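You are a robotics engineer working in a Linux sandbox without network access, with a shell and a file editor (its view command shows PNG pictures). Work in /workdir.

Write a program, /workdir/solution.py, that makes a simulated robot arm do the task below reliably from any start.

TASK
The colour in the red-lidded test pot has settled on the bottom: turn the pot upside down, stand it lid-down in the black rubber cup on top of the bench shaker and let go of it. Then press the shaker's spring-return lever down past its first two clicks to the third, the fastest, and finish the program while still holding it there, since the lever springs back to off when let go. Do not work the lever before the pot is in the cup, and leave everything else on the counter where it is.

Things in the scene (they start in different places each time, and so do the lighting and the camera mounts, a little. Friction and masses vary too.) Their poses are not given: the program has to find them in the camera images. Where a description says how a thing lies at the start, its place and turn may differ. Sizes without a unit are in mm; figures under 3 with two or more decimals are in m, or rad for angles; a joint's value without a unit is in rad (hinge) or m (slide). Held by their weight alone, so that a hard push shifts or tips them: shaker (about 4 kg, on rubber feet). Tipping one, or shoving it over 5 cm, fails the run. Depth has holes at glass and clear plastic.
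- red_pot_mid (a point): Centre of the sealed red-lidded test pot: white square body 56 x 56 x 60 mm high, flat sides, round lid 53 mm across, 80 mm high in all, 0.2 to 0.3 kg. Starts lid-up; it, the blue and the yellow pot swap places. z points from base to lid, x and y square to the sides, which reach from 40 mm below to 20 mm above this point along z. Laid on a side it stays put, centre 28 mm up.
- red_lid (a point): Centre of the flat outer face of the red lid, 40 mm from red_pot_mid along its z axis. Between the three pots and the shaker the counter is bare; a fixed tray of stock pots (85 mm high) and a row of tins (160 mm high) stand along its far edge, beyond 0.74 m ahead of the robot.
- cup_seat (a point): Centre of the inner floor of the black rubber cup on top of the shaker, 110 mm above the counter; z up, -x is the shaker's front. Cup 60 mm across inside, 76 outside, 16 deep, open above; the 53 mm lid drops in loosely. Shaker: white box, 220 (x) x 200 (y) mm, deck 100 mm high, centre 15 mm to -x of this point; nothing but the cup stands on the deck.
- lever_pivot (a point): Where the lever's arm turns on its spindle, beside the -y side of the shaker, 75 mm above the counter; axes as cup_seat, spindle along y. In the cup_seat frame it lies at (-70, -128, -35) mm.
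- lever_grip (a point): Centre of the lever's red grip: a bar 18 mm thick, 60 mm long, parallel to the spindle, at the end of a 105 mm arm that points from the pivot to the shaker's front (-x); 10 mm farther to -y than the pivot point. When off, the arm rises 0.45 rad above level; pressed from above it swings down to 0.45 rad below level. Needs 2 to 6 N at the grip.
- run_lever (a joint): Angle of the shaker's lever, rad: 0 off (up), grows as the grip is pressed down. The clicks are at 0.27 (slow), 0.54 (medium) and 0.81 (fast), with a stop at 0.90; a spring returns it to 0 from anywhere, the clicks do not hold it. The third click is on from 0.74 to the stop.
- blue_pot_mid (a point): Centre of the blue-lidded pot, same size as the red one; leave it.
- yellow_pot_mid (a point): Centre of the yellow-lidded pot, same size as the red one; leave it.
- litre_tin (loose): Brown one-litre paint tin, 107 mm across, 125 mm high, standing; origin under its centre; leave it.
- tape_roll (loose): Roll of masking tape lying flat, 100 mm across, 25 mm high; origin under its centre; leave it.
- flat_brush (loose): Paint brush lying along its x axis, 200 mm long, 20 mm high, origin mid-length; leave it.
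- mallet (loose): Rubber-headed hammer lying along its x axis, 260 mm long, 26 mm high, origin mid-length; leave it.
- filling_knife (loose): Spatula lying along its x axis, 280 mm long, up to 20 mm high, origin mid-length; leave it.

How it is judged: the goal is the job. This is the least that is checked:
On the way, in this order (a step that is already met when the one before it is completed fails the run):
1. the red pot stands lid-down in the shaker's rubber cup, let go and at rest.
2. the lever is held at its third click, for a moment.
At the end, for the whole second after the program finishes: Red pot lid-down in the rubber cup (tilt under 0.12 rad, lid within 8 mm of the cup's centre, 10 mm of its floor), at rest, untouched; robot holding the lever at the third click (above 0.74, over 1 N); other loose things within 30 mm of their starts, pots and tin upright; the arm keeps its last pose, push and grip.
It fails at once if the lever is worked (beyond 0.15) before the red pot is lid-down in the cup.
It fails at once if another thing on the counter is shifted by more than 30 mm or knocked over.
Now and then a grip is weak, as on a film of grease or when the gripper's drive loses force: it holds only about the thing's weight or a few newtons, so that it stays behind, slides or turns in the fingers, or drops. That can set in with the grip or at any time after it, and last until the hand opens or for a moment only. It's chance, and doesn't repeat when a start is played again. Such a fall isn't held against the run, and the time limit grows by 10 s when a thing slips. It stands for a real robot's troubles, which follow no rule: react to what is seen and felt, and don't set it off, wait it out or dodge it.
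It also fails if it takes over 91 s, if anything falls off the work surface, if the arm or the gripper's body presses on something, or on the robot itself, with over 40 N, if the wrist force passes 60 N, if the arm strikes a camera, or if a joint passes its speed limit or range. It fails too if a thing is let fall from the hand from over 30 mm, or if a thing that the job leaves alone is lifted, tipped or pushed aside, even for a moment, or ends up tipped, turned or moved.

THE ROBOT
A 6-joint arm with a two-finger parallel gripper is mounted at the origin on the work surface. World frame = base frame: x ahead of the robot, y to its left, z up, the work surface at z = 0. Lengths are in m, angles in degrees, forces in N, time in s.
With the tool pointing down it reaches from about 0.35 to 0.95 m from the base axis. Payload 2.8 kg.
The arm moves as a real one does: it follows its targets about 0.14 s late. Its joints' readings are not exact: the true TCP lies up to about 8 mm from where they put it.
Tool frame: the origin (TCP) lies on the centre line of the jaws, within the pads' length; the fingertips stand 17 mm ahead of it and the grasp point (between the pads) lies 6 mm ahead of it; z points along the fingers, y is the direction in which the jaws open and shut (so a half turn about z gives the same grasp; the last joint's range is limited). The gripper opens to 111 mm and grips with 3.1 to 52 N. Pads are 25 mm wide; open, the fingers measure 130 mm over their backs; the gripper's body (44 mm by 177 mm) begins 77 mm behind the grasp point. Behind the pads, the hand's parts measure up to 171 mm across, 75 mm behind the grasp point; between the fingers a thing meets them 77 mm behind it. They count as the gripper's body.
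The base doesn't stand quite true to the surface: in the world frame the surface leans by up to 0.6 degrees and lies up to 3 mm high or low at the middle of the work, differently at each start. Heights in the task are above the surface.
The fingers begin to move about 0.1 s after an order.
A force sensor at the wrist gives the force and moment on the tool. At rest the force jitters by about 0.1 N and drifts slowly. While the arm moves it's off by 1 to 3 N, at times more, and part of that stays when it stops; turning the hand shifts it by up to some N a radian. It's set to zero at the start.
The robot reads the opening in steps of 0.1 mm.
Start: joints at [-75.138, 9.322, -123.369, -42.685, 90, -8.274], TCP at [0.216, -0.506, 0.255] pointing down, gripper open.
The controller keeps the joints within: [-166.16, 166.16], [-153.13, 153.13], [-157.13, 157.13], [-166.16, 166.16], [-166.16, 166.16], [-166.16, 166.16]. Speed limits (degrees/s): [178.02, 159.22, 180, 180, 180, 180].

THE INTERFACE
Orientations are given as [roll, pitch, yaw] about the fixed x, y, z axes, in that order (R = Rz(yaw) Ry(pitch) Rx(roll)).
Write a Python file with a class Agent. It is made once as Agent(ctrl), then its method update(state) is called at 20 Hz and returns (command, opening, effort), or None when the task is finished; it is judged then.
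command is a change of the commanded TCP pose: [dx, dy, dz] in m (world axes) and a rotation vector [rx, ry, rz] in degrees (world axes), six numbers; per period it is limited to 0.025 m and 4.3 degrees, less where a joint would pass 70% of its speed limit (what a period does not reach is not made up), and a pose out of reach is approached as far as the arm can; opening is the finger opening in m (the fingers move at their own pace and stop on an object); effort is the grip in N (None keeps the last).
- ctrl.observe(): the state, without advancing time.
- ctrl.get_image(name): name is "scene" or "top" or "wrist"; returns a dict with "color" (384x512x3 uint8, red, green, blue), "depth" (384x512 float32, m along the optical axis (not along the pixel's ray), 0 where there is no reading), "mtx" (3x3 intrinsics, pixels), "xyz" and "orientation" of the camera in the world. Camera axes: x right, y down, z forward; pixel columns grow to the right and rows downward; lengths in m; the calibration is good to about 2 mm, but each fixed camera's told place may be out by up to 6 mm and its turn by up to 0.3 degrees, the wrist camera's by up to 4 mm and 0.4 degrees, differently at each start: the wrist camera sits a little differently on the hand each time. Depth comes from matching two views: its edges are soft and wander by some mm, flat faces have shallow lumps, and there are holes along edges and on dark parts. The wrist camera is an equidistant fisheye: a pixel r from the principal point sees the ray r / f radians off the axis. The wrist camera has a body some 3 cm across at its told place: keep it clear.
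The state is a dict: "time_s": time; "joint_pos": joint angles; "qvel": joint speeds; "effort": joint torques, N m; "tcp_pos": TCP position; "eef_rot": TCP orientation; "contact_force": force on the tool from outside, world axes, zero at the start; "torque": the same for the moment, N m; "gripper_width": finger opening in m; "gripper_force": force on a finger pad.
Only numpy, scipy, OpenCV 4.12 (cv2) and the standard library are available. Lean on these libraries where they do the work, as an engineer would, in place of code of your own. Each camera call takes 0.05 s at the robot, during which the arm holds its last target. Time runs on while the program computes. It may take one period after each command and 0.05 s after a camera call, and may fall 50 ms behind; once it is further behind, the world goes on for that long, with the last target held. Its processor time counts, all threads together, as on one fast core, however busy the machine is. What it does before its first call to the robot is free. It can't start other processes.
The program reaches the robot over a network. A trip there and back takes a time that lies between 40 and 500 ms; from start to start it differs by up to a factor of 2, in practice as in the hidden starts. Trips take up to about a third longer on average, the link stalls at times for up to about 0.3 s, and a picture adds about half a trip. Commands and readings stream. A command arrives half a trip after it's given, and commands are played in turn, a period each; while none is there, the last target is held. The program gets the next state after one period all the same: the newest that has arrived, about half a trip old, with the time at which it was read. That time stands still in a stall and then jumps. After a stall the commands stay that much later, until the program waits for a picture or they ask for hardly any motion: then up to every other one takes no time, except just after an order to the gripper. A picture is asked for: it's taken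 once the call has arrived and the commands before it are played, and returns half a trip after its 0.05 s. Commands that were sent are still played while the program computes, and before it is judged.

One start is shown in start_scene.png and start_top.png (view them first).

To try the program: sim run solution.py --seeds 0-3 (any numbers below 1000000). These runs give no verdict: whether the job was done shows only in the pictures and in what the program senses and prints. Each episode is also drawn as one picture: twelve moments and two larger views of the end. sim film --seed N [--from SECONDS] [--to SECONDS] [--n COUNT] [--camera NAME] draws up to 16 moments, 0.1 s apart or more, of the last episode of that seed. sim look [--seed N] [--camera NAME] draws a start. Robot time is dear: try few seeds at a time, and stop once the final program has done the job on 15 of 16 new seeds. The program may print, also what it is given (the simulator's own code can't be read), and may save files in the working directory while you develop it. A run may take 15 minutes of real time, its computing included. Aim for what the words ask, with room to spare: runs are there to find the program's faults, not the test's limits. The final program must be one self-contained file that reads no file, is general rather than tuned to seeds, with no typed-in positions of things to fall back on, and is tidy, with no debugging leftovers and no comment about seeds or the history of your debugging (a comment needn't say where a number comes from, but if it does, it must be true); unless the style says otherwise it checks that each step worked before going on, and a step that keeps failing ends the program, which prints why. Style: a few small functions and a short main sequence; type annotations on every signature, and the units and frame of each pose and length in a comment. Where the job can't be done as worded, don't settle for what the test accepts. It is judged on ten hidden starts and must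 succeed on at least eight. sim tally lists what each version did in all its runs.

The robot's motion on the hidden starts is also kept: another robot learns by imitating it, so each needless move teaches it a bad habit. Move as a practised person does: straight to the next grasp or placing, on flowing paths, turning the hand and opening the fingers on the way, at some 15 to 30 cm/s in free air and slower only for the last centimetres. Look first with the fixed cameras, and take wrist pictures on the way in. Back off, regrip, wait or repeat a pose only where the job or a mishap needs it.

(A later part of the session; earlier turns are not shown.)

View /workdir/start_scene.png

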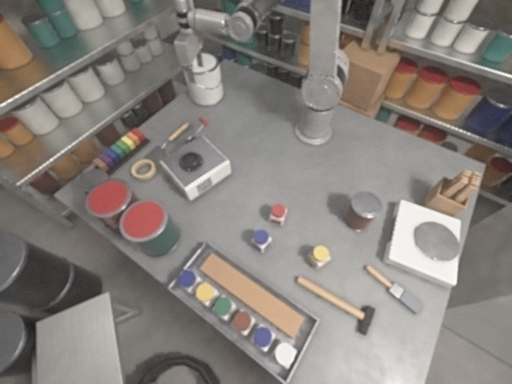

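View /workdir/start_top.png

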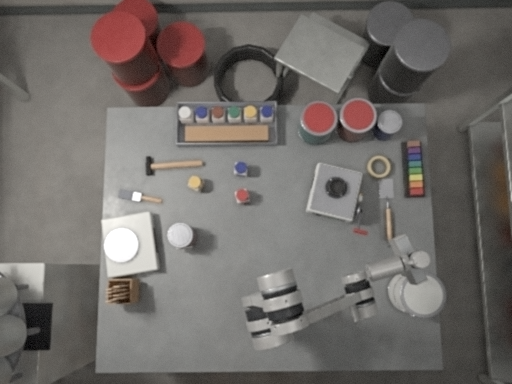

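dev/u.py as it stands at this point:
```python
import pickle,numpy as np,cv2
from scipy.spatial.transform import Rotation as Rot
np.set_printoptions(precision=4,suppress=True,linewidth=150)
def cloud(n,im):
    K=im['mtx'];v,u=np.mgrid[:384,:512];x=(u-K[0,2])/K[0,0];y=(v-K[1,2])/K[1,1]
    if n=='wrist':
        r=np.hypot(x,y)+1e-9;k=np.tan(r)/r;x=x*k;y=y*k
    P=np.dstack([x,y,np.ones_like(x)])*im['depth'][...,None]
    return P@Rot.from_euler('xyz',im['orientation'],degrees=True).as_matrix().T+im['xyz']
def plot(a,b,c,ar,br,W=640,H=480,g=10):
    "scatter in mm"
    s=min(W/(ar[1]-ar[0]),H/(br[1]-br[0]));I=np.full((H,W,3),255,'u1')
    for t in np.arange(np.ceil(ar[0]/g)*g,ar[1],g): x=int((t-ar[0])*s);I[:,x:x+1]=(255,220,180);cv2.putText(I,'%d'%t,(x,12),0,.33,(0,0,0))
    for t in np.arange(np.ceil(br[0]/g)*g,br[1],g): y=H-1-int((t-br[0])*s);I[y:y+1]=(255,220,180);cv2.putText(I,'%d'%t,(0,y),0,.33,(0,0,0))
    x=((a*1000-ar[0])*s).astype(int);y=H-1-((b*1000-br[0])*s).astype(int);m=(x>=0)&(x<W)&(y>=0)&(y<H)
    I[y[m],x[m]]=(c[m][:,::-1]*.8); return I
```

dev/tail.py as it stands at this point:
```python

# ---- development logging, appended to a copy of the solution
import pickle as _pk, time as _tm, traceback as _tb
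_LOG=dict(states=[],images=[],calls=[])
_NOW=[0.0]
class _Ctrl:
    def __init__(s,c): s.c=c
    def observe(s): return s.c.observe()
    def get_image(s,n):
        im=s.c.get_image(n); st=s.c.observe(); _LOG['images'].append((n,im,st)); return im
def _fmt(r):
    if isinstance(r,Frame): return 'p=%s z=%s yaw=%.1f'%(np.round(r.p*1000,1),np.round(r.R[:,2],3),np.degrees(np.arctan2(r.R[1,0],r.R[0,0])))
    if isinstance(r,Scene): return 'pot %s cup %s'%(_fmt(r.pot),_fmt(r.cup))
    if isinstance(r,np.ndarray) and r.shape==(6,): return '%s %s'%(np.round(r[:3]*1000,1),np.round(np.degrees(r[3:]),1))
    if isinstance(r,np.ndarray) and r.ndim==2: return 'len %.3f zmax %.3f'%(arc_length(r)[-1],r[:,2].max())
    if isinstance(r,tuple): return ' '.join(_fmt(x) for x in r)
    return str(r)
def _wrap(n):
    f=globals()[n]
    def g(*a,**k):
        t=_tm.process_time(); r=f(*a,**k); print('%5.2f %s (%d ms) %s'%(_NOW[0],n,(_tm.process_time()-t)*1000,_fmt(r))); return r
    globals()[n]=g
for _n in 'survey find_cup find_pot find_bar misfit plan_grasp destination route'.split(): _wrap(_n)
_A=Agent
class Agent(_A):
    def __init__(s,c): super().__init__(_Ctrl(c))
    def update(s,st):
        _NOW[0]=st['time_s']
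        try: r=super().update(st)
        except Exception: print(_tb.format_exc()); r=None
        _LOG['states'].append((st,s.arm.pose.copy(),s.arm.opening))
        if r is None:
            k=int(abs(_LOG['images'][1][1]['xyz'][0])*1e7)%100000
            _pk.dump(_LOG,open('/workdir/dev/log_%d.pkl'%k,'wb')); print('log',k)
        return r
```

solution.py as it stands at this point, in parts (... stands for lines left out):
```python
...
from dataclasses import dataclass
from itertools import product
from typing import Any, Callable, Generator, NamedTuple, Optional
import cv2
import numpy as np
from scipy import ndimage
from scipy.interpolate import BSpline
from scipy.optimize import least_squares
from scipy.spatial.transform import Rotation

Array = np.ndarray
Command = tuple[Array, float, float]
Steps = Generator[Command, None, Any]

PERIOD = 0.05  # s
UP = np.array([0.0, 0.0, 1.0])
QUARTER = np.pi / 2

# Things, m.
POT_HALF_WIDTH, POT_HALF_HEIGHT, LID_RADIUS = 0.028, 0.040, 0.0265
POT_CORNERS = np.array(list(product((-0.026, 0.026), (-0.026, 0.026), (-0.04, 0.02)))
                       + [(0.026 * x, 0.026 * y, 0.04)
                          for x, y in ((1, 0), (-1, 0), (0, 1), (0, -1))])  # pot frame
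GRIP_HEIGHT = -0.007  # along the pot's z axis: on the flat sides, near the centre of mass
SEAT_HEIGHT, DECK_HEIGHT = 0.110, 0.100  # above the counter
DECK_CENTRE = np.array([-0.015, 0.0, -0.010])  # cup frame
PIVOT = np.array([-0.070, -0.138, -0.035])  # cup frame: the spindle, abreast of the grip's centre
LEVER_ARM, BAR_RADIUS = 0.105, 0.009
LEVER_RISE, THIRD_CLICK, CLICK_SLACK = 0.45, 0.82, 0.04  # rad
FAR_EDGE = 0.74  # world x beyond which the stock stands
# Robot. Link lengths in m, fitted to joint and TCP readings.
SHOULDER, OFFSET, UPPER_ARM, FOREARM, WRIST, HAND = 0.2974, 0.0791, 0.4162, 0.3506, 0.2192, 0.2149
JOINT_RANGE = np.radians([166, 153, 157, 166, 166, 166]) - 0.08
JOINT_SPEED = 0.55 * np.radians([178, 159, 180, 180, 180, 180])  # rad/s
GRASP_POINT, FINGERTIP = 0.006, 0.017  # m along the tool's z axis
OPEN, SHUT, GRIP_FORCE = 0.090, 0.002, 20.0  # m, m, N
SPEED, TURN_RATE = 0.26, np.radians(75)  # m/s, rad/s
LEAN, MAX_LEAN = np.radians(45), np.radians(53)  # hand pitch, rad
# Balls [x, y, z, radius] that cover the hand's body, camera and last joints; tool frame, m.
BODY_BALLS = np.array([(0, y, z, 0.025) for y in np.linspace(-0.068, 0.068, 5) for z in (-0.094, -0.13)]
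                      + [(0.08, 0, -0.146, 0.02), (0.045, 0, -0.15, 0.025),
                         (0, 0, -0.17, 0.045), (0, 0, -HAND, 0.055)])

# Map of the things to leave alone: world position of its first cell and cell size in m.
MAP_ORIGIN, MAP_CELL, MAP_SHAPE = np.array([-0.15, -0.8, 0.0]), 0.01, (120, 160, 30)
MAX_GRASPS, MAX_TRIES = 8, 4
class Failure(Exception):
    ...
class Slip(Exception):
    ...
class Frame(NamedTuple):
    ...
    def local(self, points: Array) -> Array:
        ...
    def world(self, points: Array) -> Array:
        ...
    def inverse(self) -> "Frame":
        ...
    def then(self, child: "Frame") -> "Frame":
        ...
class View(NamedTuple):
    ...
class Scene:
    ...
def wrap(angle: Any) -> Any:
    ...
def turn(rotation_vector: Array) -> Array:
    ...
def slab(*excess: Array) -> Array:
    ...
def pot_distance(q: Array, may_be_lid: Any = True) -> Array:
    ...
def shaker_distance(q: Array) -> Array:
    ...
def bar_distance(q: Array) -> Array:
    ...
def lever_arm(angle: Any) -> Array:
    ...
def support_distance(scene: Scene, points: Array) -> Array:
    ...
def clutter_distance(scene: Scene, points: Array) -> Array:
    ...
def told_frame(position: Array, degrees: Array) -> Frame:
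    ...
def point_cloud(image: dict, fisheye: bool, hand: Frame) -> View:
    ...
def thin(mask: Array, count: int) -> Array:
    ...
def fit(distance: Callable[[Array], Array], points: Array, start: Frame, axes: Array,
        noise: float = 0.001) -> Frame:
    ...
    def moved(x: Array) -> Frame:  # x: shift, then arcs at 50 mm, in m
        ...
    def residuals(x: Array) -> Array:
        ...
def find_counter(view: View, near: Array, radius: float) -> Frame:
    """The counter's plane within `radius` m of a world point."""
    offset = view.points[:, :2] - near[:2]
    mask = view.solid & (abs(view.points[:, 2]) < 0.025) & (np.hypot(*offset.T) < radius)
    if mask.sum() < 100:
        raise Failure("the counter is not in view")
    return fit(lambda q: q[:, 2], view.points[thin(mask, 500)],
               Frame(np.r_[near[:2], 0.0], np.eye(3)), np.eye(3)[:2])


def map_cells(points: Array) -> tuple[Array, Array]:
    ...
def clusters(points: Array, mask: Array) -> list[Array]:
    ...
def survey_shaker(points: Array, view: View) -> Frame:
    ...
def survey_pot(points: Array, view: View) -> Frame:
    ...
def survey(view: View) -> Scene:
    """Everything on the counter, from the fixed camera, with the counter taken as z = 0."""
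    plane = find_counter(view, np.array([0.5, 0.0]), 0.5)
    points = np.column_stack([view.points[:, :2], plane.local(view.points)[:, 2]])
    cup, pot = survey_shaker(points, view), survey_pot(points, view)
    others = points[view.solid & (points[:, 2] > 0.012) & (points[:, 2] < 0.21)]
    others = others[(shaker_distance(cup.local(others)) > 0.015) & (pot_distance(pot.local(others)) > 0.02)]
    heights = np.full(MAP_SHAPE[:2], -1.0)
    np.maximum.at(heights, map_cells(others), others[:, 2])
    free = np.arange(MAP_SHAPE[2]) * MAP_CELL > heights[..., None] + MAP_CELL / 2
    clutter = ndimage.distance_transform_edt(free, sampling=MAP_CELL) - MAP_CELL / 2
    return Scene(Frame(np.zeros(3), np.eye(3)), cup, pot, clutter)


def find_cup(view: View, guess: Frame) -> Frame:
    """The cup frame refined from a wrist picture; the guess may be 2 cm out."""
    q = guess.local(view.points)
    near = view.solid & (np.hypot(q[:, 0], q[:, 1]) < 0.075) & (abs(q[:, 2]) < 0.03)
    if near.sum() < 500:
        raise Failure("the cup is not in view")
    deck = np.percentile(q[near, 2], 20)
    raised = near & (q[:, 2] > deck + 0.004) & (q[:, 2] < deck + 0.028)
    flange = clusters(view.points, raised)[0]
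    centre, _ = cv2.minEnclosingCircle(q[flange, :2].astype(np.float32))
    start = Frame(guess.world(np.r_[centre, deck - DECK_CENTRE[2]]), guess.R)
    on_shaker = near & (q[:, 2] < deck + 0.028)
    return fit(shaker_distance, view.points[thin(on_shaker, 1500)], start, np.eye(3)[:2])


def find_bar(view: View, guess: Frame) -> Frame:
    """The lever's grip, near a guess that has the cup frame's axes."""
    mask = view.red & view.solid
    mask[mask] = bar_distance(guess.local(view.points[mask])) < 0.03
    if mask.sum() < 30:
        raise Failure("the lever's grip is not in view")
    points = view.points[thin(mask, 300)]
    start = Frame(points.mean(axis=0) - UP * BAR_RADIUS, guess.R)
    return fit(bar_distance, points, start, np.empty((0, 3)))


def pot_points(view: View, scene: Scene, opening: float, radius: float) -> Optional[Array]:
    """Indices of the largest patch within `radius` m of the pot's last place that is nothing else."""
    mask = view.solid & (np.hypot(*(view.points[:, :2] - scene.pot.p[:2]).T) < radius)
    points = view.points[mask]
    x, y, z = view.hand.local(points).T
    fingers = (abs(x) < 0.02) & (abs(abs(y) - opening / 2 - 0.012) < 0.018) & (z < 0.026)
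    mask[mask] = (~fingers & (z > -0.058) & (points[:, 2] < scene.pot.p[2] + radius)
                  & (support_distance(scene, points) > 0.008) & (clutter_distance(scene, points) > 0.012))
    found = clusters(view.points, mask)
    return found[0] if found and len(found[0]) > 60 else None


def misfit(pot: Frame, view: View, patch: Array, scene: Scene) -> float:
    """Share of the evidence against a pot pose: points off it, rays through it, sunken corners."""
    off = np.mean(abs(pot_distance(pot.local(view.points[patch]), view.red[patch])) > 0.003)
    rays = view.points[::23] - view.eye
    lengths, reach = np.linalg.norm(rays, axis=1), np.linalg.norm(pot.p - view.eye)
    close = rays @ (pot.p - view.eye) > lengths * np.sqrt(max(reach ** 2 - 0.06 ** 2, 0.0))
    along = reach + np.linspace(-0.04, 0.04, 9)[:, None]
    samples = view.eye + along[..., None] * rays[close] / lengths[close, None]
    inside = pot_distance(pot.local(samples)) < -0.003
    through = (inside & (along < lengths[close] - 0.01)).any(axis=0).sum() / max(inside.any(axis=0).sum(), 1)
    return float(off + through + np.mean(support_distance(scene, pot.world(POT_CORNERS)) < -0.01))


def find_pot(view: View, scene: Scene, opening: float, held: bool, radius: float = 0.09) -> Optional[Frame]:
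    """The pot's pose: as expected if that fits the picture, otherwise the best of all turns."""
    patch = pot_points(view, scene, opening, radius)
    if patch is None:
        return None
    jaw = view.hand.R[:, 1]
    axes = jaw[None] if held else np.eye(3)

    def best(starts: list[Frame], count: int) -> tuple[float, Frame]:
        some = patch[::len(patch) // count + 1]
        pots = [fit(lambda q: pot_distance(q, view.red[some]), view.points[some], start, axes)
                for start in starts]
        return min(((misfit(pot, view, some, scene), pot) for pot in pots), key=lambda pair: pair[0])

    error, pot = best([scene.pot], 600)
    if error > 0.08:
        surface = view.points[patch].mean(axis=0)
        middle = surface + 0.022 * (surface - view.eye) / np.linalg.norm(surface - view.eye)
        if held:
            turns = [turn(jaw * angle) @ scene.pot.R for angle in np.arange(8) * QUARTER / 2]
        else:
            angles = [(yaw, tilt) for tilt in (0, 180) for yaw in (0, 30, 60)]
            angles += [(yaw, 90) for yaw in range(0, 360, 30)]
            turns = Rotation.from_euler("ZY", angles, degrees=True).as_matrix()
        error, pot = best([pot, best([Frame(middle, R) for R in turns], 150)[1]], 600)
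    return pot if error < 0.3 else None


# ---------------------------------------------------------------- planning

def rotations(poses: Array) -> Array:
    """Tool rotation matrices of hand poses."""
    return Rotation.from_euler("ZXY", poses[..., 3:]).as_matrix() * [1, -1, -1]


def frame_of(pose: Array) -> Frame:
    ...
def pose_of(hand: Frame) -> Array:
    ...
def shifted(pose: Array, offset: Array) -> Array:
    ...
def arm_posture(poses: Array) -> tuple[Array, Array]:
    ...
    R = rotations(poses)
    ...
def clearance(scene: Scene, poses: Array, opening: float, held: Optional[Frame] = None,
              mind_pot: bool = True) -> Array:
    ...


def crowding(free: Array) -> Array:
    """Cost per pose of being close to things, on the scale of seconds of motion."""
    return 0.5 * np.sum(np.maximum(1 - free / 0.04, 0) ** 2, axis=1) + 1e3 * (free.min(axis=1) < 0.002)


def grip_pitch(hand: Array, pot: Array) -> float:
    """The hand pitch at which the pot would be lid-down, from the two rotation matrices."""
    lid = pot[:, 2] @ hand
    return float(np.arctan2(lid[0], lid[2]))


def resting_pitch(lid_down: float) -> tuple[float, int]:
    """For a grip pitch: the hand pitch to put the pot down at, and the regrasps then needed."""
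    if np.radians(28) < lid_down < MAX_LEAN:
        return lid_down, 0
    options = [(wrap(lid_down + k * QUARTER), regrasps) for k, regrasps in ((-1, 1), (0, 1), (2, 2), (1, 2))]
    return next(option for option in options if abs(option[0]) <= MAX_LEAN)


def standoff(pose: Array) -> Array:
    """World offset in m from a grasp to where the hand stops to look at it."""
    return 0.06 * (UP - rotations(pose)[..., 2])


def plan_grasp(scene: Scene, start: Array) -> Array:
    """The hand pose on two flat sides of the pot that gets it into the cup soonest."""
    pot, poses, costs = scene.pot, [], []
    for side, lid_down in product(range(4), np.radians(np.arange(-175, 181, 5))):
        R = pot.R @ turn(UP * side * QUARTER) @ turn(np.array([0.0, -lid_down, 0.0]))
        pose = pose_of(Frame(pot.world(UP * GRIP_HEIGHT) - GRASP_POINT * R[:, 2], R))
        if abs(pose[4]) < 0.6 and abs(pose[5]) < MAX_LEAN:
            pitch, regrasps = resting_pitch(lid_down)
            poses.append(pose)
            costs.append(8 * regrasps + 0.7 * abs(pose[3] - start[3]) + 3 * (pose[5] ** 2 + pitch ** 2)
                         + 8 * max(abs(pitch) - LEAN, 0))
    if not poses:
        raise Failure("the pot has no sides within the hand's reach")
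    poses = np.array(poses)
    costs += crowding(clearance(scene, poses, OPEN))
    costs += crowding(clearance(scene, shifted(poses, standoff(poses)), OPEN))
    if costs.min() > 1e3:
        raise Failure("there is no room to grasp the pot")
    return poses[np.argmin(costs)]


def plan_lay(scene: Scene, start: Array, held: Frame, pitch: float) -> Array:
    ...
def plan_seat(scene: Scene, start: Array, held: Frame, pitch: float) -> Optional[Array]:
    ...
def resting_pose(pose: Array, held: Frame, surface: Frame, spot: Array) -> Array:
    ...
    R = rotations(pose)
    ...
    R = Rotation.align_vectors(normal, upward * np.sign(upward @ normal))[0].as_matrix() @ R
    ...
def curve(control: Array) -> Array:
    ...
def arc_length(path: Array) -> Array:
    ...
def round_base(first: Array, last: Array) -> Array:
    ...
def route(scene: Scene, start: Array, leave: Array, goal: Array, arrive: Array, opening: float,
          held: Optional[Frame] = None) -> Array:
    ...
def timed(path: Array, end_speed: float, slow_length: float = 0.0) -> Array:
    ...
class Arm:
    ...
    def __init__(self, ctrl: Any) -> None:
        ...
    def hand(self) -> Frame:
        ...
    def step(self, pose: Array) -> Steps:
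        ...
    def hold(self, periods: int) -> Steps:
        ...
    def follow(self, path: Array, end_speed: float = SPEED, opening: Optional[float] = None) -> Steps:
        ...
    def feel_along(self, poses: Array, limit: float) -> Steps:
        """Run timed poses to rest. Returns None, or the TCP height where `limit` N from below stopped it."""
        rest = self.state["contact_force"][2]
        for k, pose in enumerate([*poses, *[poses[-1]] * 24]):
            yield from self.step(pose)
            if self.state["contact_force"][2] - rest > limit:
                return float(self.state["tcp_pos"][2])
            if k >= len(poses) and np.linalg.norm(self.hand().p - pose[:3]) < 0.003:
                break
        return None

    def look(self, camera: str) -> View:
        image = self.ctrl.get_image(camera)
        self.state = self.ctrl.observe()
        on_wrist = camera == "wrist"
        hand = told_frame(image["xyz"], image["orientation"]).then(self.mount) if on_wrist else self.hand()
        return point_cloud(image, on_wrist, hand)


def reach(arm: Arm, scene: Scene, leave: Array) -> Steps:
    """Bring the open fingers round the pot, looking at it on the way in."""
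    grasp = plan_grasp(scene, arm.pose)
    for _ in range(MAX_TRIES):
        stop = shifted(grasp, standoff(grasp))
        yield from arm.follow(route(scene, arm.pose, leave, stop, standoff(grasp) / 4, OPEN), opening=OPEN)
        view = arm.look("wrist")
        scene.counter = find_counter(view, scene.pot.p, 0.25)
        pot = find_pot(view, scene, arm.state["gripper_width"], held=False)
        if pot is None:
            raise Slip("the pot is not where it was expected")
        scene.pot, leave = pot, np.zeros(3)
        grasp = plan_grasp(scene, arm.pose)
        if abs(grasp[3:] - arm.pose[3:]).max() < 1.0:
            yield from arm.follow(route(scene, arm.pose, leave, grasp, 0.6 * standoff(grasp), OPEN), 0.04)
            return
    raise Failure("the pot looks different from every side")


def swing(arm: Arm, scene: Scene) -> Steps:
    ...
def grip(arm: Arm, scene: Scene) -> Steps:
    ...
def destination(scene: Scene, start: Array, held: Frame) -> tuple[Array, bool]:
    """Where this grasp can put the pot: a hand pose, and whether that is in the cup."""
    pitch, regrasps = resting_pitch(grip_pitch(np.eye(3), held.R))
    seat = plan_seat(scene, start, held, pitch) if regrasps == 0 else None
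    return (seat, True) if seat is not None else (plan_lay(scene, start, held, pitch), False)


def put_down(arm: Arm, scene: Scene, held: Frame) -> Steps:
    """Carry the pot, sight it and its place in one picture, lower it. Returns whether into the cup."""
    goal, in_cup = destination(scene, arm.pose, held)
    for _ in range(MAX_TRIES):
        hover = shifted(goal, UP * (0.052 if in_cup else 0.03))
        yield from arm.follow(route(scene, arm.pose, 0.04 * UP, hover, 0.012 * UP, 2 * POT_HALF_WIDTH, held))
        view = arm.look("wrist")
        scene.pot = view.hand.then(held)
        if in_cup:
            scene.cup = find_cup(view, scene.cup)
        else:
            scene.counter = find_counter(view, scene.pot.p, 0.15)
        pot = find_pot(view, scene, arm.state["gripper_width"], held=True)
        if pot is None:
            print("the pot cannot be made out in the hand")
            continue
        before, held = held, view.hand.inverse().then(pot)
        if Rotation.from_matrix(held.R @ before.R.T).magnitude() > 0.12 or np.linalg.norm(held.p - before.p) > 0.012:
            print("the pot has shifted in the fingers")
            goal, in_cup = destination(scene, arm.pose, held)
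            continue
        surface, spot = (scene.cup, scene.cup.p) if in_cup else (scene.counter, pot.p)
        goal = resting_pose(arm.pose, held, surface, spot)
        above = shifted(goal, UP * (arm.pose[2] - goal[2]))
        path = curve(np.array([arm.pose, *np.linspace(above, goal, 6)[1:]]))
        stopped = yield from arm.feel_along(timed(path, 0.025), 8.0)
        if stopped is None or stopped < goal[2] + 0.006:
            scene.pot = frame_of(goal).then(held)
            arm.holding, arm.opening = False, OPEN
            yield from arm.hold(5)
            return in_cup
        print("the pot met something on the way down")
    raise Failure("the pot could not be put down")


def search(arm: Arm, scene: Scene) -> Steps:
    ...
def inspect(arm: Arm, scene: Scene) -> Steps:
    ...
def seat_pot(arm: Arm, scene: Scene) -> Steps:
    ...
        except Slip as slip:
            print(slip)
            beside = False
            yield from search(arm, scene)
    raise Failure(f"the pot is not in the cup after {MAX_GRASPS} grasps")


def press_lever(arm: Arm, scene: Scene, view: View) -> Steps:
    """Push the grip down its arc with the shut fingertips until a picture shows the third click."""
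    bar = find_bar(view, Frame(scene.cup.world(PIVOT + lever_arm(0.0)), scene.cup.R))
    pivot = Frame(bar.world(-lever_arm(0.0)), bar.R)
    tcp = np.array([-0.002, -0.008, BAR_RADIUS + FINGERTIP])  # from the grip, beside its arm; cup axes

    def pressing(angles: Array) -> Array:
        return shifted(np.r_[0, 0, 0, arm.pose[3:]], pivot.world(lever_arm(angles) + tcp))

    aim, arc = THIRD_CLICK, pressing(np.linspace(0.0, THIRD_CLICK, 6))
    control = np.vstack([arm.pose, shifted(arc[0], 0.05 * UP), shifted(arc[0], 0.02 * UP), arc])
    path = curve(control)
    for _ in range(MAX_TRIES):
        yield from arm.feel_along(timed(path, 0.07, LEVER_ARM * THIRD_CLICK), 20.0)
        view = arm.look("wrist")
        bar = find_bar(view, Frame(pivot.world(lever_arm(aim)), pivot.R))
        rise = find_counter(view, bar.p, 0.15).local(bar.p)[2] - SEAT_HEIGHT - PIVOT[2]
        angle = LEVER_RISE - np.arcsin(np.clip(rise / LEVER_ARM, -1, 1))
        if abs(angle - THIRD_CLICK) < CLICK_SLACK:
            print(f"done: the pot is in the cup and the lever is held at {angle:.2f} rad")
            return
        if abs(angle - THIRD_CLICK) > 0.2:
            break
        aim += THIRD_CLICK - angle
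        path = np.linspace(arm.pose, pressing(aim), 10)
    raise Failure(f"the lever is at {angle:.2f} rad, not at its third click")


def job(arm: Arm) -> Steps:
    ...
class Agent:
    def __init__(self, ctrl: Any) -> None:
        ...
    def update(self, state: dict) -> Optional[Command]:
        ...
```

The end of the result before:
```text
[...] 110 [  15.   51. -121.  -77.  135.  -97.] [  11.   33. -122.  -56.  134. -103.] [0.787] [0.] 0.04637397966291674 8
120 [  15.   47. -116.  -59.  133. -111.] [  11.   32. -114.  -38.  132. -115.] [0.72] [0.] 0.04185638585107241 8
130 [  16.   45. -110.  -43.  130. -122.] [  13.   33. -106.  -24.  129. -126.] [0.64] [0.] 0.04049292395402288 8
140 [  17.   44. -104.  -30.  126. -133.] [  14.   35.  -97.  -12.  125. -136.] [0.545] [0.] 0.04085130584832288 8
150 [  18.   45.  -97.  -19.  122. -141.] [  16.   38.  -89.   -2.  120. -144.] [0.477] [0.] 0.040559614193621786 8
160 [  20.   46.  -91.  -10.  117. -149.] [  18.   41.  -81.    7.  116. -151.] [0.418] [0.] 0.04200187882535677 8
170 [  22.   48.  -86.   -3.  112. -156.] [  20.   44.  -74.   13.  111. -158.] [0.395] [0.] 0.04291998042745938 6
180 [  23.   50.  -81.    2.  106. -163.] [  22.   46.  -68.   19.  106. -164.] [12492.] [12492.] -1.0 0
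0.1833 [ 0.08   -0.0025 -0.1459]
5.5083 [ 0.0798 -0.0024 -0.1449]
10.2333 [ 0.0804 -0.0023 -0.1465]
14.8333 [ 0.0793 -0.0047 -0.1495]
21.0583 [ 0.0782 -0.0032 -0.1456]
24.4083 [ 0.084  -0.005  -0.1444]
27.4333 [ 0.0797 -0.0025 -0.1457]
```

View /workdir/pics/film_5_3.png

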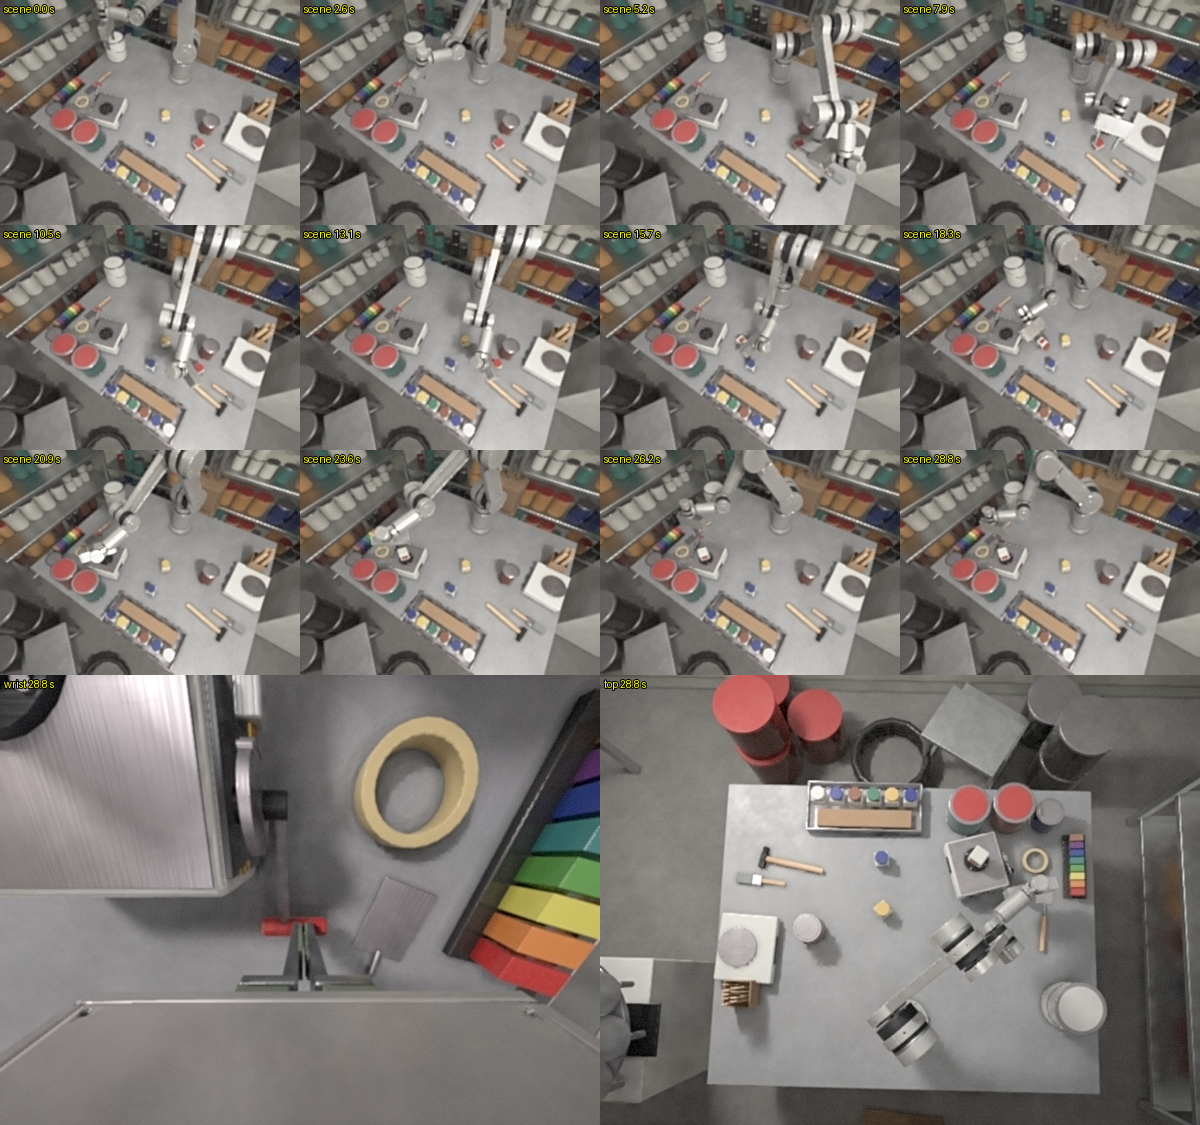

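```bash
cd /workdir && python3 - <<'E'
s=open('solution.py').read()
def rep(a,b):
    global s
    assert s.count(a)==1,(s.count(a),a); s=s.replace(a,b)
def swap(a,b,new):
    global s
    i=s.index(a); j=s.index(b,i); s=s[:i]+new+s[j:]
rep('''    heights = np.full(''','''    grip_end = PIVOT + lever_arm(0.0)
    lever = np.vstack([np.linspace(PIVOT, grip_end, 15), grip_end + np.linspace((0, -0.03, 0), (0, 0.03, 0), 9)])
    others = np.vstack([others, cup.world(lever + UP * BAR_RADIUS)])  # too thin to trust to depth
    heights = np.full(''')
swap('def find_cup','def find_bar','''def find_cup(view: View, guess: Frame) -> Optional[Frame]:
    """The cup frame refined from a wrist picture, if it shows the cup; the guess may be 2 cm out."""
    q = guess.local(view.points)
    near = view.solid & (np.hypot(q[:, 0], q[:, 1]) < 0.075) & (abs(q[:, 2]) < 0.03)
    if near.sum() < 1500:
        return None
    deck = np.percentile(q[near, 2], 20)
    near &= q[:, 2] < deck + 0.028
    raised = clusters(view.points, near & (q[:, 2] > deck + 0.004))
    if not raised:
        return None
    centre, _ = cv2.minEnclosingCircle(q[raised[0], :2].astype(np.float32))
    points = view.points[thin(near, 1500)]
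    cups = [fit(shaker_distance, points, Frame(guess.world(np.r_[xy, deck - DECK_CENTRE[2]]), guess.R),
                np.eye(3)[:2]) for xy in (centre, (0.0, 0.0))]
    return min(cups, key=lambda cup: np.minimum(abs(shaker_distance(cup.local(points))), 0.004).sum())


''')
swap('def pot_points','def misfit','''def loose_patches(view: View, scene: Scene, opening: float, radius: float) -> list[Array]:
    """Point indices of the largest unexplained patches within `radius` m of the pot's last place."""
    mask = view.solid & (np.hypot(*(view.points[:, :2] - scene.pot.p[:2]).T) < radius)
    points = view.points[mask]
    x, y, z = view.hand.local(points).T
    on_hand = (z < -0.058) | ((abs(x) < 0.02) & (abs(abs(y) - opening / 2 - 0.012) < 0.018) & (z < 0.026))
    mask[mask] = ~on_hand & (support_distance(scene, points) > 0.008) & (clutter_distance(scene, points) > 0.012)
    return [patch for patch in clusters(view.points, mask)[:4] if len(patch) > 100]


''')
swap('def find_pot','# ---------------------------------------------------------------- planning','''def fit_pot(view: View, scene: Scene, patch: Array, starts: list[Frame], count: int) -> tuple[float, Frame]:
    """The least misfit, and its pot pose, of fits from several starts to `count` of a patch's points."""
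    some = patch[::len(patch) // count + 1]
    pots = [fit(lambda q: pot_distance(q, view.red[some]), view.points[some], start, np.eye(3))
            for start in starts]
    return min(((misfit(pot, view, some, scene), pot) for pot in pots), key=lambda pair: pair[0])


def find_pot(view: View, scene: Scene, opening: float, turns: Array, radius: float = 0.09) -> Optional[Frame]:
    """The pot's pose: near the expected one if that fits the picture, else near the best of `turns`."""
    for patch in loose_patches(view, scene, opening, radius):
        error, pot = fit_pot(view, scene, patch, [scene.pot], 600)
        if error > 0.08:
            surface = view.points[patch].mean(axis=0)
            middle = surface + 0.022 * (surface - view.eye) / np.linalg.norm(surface - view.eye)
            _, rough = fit_pot(view, scene, patch, [Frame(middle, R) for R in turns], 150)
            error, pot = fit_pot(view, scene, patch, [pot, rough], 600)
        if error < 0.3 and clutter_distance(scene, pot.p[None])[0] > 0.015:
            return pot
    return None


def seated(scene: Scene) -> bool:
    """Whether the pot, as last known, stands lid-down on the cup's floor."""
    lid = scene.cup.local(scene.pot.world(UP * POT_HALF_HEIGHT))
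    upside_down = scene.pot.R[:, 2] @ scene.cup.R[:, 2] < -np.cos(0.08)
    return bool(upside_down and np.hypot(*lid[:2]) < 0.008 and abs(lid[2]) < 0.005)


''')
rep('''GRIP_HEIGHT =''','''RESTING_TURNS = Rotation.from_euler(  # the pot lid-up, lid-down or on a side
    "ZY", [*product((0, 30, 60), (0, 180)), *product(range(0, 360, 30), (90,))], degrees=True).as_matrix()
GRIP_HEIGHT =''')
swap('def grip_pitch','def resting_pitch','')
rep('''    """For a grip pitch: the hand pitch to put the pot down at, and the regrasps then needed."""''',
'''    """The hand pitch to put the pot down at and the regrasps then needed.

    `lid_down` is the hand pitch at which this grasp has the pot lid-down. Into the cup goes only
    a grasp that lets the camera see past the pot to its lid.
    """''')
rep("resting_pitch(grip_pitch(np.eye(3), held.R))","resting_pitch(np.arctan2(held.R[0, 2], held.R[2, 2]))")
rep('''def plan_grasp(scene: Scene, start: Array) -> Array:
    """The hand pose on two flat sides of the pot that gets it into the cup soonest."""''',
'''def plan_grasp(scene: Scene, start: Array, unsure: bool = False) -> Array:
    """The hand pose on two flat sides of the pot that gets it into the cup soonest.

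    While `unsure` of the pot's turn, a grasp that a small correction would rule out costs more.
    """''')
rep('''    if costs.min() > 1e3:
        raise Failure("there is no room to grasp''','''    for doubt in (-0.17, 0.17) if unsure else ():
        costs += 5 * (clearance(scene, poses + [0, 0, 0, doubt, 0, 0], OPEN, mind_pot=False).min(axis=1) < 0.002)
    if costs.min() > 1e3:
        raise Failure("there is no room to grasp''')
rep("np.linalg.norm(self.hand().p - pose[:3]) < 0.003","self.state[\"tcp_pos\"][2] < pose[2] + 0.004")
rep('"""Run timed poses to rest. Returns','"""Run timed poses downward. Returns')
swap('def reach(','def swing','''def reach(arm: Arm, scene: Scene) -> Steps:
    """Bring the open fingers round the pot, looking at it on the way in."""
    grasp = plan_grasp(scene, arm.pose, unsure=True)
    for _ in range(MAX_TRIES):
        stop = shifted(grasp, standoff(grasp))
        yield from arm.follow(route(scene, arm.pose, STRAIGHT, stop, standoff(grasp) / 4, OPEN), opening=OPEN)
        view = arm.look("wrist")
        scene.counter = find_counter(view, scene.pot.p, 0.25)
        pot = find_pot(view, scene, arm.opening, RESTING_TURNS)
        if pot is None:
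            raise Slip("the pot is not where it was expected")
        scene.pot = pot
        grasp = plan_grasp(scene, arm.pose)
        if abs(grasp[3:] - arm.pose[3:]).max() < 1.0:
            yield from arm.follow(route(scene, arm.pose, STRAIGHT, grasp, 0.6 * standoff(grasp), OPEN), 0.04)
            return
    raise Failure("the pot looks different from every side")


''')
rep("QUARTER = np.pi / 2","STRAIGHT = np.zeros(3)  # no offset at the end of a route\nQUARTER = np.pi / 2")
swap('def put_down','def press_lever','''def sight_held(arm: Arm, scene: Scene, held: Frame, over_cup: bool) -> Optional[Frame]:
    """Measure the held pot and the place under it in one picture. Returns the pot in the tool frame."""
    view = arm.look("wrist")
    scene.pot = view.hand.then(held)
    if over_cup:
        cup = find_cup(view, scene.cup)
        if cup is None:
            return None
        scene.cup = cup
    else:
        scene.counter = find_counter(view, scene.pot.p, 0.15)
    turns = turn(np.outer(np.arange(8) * QUARTER / 2, view.hand.R[:, 1])) @ scene.pot.R
    pot = find_pot(view, scene, arm.state["gripper_width"], turns)
    return None if pot is None else view.hand.inverse().then(pot)


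def lower(arm: Arm, goal: Array, height: float) -> Steps:
    """Line up at least `height` m over a hand pose and go down to it. Returns whether it got there."""
    above = shifted(goal, UP * max(arm.pose[2] - goal[2], height))
    descent = np.linspace(above, shifted(goal, -TOUCH * UP), 6)[1:]
    stopped = yield from arm.feel_along(timed(curve(np.vstack([arm.pose, descent])), 0.025), 8.0)
    return stopped is None or stopped < goal[2] + 0.006


def put_down(arm: Arm, scene: Scene, held: Frame) -> Steps:
    """Carry the pot to the cup or a resting place, look, lower it and let go."""
    for _ in range(MAX_TRIES):
        goal, in_cup = destination(scene, arm.pose, held)
        height = 0.052 if in_cup else 0.03  # m; over the cup, enough to see its far wall
        hover = shifted(goal, UP * height)
        yield from arm.follow(route(scene, arm.pose, 0.04 * UP, hover, 0.012 * UP, 2 * POT_HALF_WIDTH, held))
        seen = sight_held(arm, scene, held, in_cup)
        if seen is None:
            print("the pot or its place cannot be made out")
            continue
        held = seen
        surface, spot = (scene.cup, scene.cup.p) if in_cup else (scene.counter, scene.pot.p)
        goal = resting_pose(arm.pose, held, surface, spot)
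        scene.pot = frame_of(goal).then(held)
        room = clearance(scene, goal[None], 2 * POT_HALF_WIDTH, mind_pot=False).min()
        if room < 0.001 or abs(goal[5]) > MAX_LEAN + 0.1 or (in_cup and not seated(scene)):
            print("the pot has shifted in the fingers")
        elif (yield from lower(arm, goal, 0.8 * height)):
            arm.holding, arm.opening = False, OPEN
            yield from arm.hold(5)
            return
        else:
            print("the pot met something on the way down")
    raise Failure("the pot could not be put down")


def search(arm: Arm, scene: Scene) -> Steps:
    """After a slip: open, back off and find where the pot has come to rest."""
    where = arm.hand().p
    arm.holding, arm.opening = False, OPEN
    yield from arm.hold(6)
    scene.pot = Frame(where, scene.pot.R)
    bearing = np.arctan2(where[1], where[0])
    yaw = bearing + np.clip(arm.pose[3] - bearing, -2.0, 2.0)
    for height, radius in ((max(0.28, arm.pose[2] + 0.08), 0.25), (0.42, 0.45)):
        lookout = np.r_[where[:2], height, yaw, 0.0, 0.0]
        back = shifted(arm.pose, UP * (height - arm.pose[2]) / 2)
        yield from arm.follow(curve(np.array([arm.pose, back, shifted(back, UP * (height - back[2])), lookout])))
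        view = arm.look("wrist")
        scene.counter = find_counter(view, where, 0.3)
        scene.cup = find_cup(view, scene.cup) or scene.cup
        pot = find_pot(view, scene, OPEN, RESTING_TURNS, radius)
        if pot is not None:
            scene.pot = pot
            return
    raise Failure("the pot was not found after it slipped")


def inspect(arm: Arm, scene: Scene, leave: Array) -> Steps:
    """Go toward the lever, to a pose that shows it and the pot in the cup. Returns that picture."""
    lookout = pose_of(Frame(scene.cup.world(LOOKOUT), scene.cup.R * [1, -1, -1]))
    yield from arm.follow(route(scene, arm.pose, leave, lookout, STRAIGHT, OPEN), opening=SHUT)
    view = arm.look("wrist")
    scene.cup = find_cup(view, scene.cup) or scene.cup
    pot = find_pot(view, scene, arm.opening, RESTING_TURNS)
    if pot is None:
        raise Slip("the pot is not in the cup")
    scene.pot = pot
    return view


def seat_pot(arm: Arm, scene: Scene) -> Steps:
    """Grasp and put down the pot until it stands in the cup. Returns the picture that shows it."""
    beside = False  # the open fingers are still round the pot
    for _ in range(MAX_GRASPS):
        try:
            if not seated(scene):
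                yield from swing(arm, scene) if beside else reach(arm, scene)
                held = yield from grip(arm, scene)
                yield from put_down(arm, scene, held)
                beside = True
            if seated(scene):
                view = yield from inspect(arm, scene, standoff(arm.pose) if beside else STRAIGHT)
                if seated(scene):
                    return view
                print("the pot is not seated in the cup")
                beside = False
        except Slip as slip:
            print(slip)
            beside = False
            yield from search(arm, scene)
    raise Failure(f"the pot is not in the cup after {MAX_GRASPS} grasps")


''')
rep("LEAN, MAX_LEAN =","TOUCH = 0.0015  # m ordered beyond a resting pose, so that the pot is down before it is let go\nLOOKOUT = np.array([-0.125, -0.085, 0.145])  # TCP, cup frame, m: the camera sees both cup and lever\nLEAN, MAX_LEAN =")
open('solution.py','w').write(s)
E
cat > dev/t2.py <<'E'
# replay the in-hand pictures: free 6-dof fit against the expected pose
import sys,time,glob;sys.path.insert(0,'.');sys.path.insert(0,'dev')
from solution import *
import pickle
np.set_printoptions(precision=1,suppress=True,linewidth=170)
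for k,idx in ((24410,(3,4)),(84221,(3,4)),(3070,(4,5))):
    ims=pickle.load(open('dev/log_%d.pkl'%k,'rb'))['images']
    H=lambda st:told_frame(st['tcp_pos'],st['eef_rot']);C=lambda i:told_frame(ims[i][1]['xyz'],ims[i][1]['orientation'])
    m=C(0).inverse().then(H(ims[0][2]))
    V=lambda i:point_cloud(ims[i][1],ims[i][0]=='wrist',C(i).then(m))
    s=survey(V(1))
    for i,g in zip(idx,(135,45)):
        v=V(i);R=turn(np.array([0,np.radians(g),0]));held=Frame(UP*.006+.007*R[:,2],R);s.pot=v.hand.then(held)
        if g==45:s.cup=find_cup(v,s.cup);print('cup',s.cup.p*1000)
        else:s.counter=find_counter(v,s.pot.p,.15)
        p=v.hand.inverse().then(find_pot(v,s,.056,RESTING_TURNS));print(k,g,(p.p-held.p)*1000,Rotation.from_matrix(held.R.T@p.R).as_rotvec(degrees=True))
E
python3 dev/t2.py
```

```text
24410 135 [-0.2 -1.1 -0.2] [-0.3  0.4  1.2]
cup [ 534.4 -257.4  107.5]
24410 45 [2.1 1.6 4.1] [ 9.  -0.1  0.4]
84221 135 [-0.  -0.1  0.9] [ 0.5 -0.1  0.3]
cup [ 569.1 -306.4  103.9]
84221 45 [-0.8 -0.2  6. ] [-0.5 -0.2  0.6]
3070 135 [0.4 0.9 1.5] [-0.5  0.4 -0.1]
cup [ 621.7 -263.7  105.7]
3070 45 [-0.1  0.   1.3] [ 0.1 -0.3  0.9]
```

```bash
cd /workdir && python3 - <<'E'
s=open('solution.py').read()
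def rep(a,b):
    global s
    assert s.count(a)==1,(s.count(a),a); s=s.replace(a,b)
def swap(a,b,new):
    global s
    i=s.index(a); j=s.index(b,i); s=s[:i]+new+s[j:]
swap('def fit_pot','def seated','''def fit_pot(view: View, scene: Scene, points: Array, starts: list[Frame], axes: Array) -> tuple[float, Frame]:
    """The least misfit, and its pot pose, of fits from several starts to the points with these indices."""
    pots = [fit(lambda q: pot_distance(q, view.red[points]), view.points[points], start, axes) for start in starts]
    return min(((misfit(pot, view, points, scene), pot) for pot in pots), key=lambda pair: pair[0])


def find_pot(view: View, scene: Scene, opening: float, held: bool = False, radius: float = 0.09) -> Optional[Frame]:
    """The pot's pose: near the expected one if that fits the picture, else the best of all its turns."""
    axes, turns = np.eye(3), RESTING_TURNS
    if held:  # between flat pads it can only turn about the jaw axis
        axes = view.hand.R[None, :, 1]
        turns = turn(np.arange(8)[:, None] * QUARTER / 2 * axes) @ scene.pot.R
    for patch in loose_patches(view, scene, opening, radius):
        error, pot = fit_pot(view, scene, thin(patch, 600), [scene.pot], axes)
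        if error > 0.08:
            surface = view.points[patch].mean(axis=0)
            middle = surface + 0.022 * (surface - view.eye) / np.linalg.norm(surface - view.eye)
            _, rough = fit_pot(view, scene, thin(patch, 150), [Frame(middle, R) for R in turns], axes)
            error, pot = fit_pot(view, scene, thin(patch, 600), [pot, rough], axes)
        if error < 0.3 and clutter_distance(scene, pot.p[None])[0] > 0.015:
            return pot
    return None


''')
swap('def thin','def fit(','''def thin(items: Array, count: int) -> Array:
    """At most `count` of the items, evenly spread."""
    return items[::len(items) // count + 1]


''')
rep("view.points[thin(mask, 500)]","thin(view.points[mask], 500)")
rep("view.points[thin(near, 1500)]","thin(view.points[near], 1500)")
rep("view.points[thin(mask, 300)]","thin(view.points[mask], 300)")
rep("arm.opening, RESTING_TURNS)\n        if pot is None:\n            raise Slip(\"the pot is not where","arm.opening)\n        if pot is None:\n            raise Slip(\"the pot is not where")
rep("arm.opening, RESTING_TURNS)","arm.opening)")
rep("OPEN, RESTING_TURNS, radius)","OPEN, radius=radius)")
rep('''    turns = turn(np.outer(np.arange(8) * QUARTER / 2, view.hand.R[:, 1])) @ scene.pot.R
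    pot = find_pot(view, scene, arm.state["gripper_width"], turns)''','''    pot = find_pot(view, scene, arm.state["gripper_width"], held=True)''')
open('solution.py','w').write(s)
E
sed -i 's/RESTING_TURNS/True/' dev/t2.py; cat >> dev/t2.py <<'E'
        if g==45:
            from u import plot
            pa=loose_patches(v,s,.056,.09)[0];q=v.hand.then(p).local(v.points[pa]);c=np.where(v.red[pa,None],[[255,0,0]],[[0,0,0]])
            qq=s.cup.local(v.points[v.solid]);qq=qq[(abs(qq[:,1])<.05)&(abs(qq[:,0])<.05)&(qq[:,2]<.025)]
            O=globals().setdefault('O',[]);O.append(np.hstack([plot(q[:,1],q[:,2],c,(-50,50),(-45,45),500,450),plot(q[:,0],q[:,2],c,(-50,50),(-45,45),500,450),plot(q[:,1],q[:,0],c,(-50,50),(-45,45),500,450),plot(np.hypot(*qq[:,:2].T),qq[:,2],qq*0,(10,55),(-15,25),500,450,5)]))
cv2.imwrite('dev/p.png',np.vstack(O))
E
python3 dev/t2.py
```

View /workdir/dev/p.png

```text
24410 135 [-0.2 -1.7 -0.2] [-0.   0.4  0. ]
cup [ 534.4 -257.4  107.5]
24410 45 [ 2.  -2.1  4. ] [-0.  -0.1  0. ]
84221 135 [ 0.0027 -0.1742  0.9613] [-0.     -0.0712  0.    ]
cup [ 569.0854 -306.3549  103.9379]
84221 45 [-0.8767  0.0603  5.9495] [-0.     -0.1462  0.    ]
3070 135 [ 0.5217 -1.4343  1.6289] [-0.      0.4122 -0.    ]
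cup [ 621.7309 -263.7051  105.6745]
3070 45 [-0.0432 -0.046   1.2802] [-0.     -0.3073 -0.    ]
```

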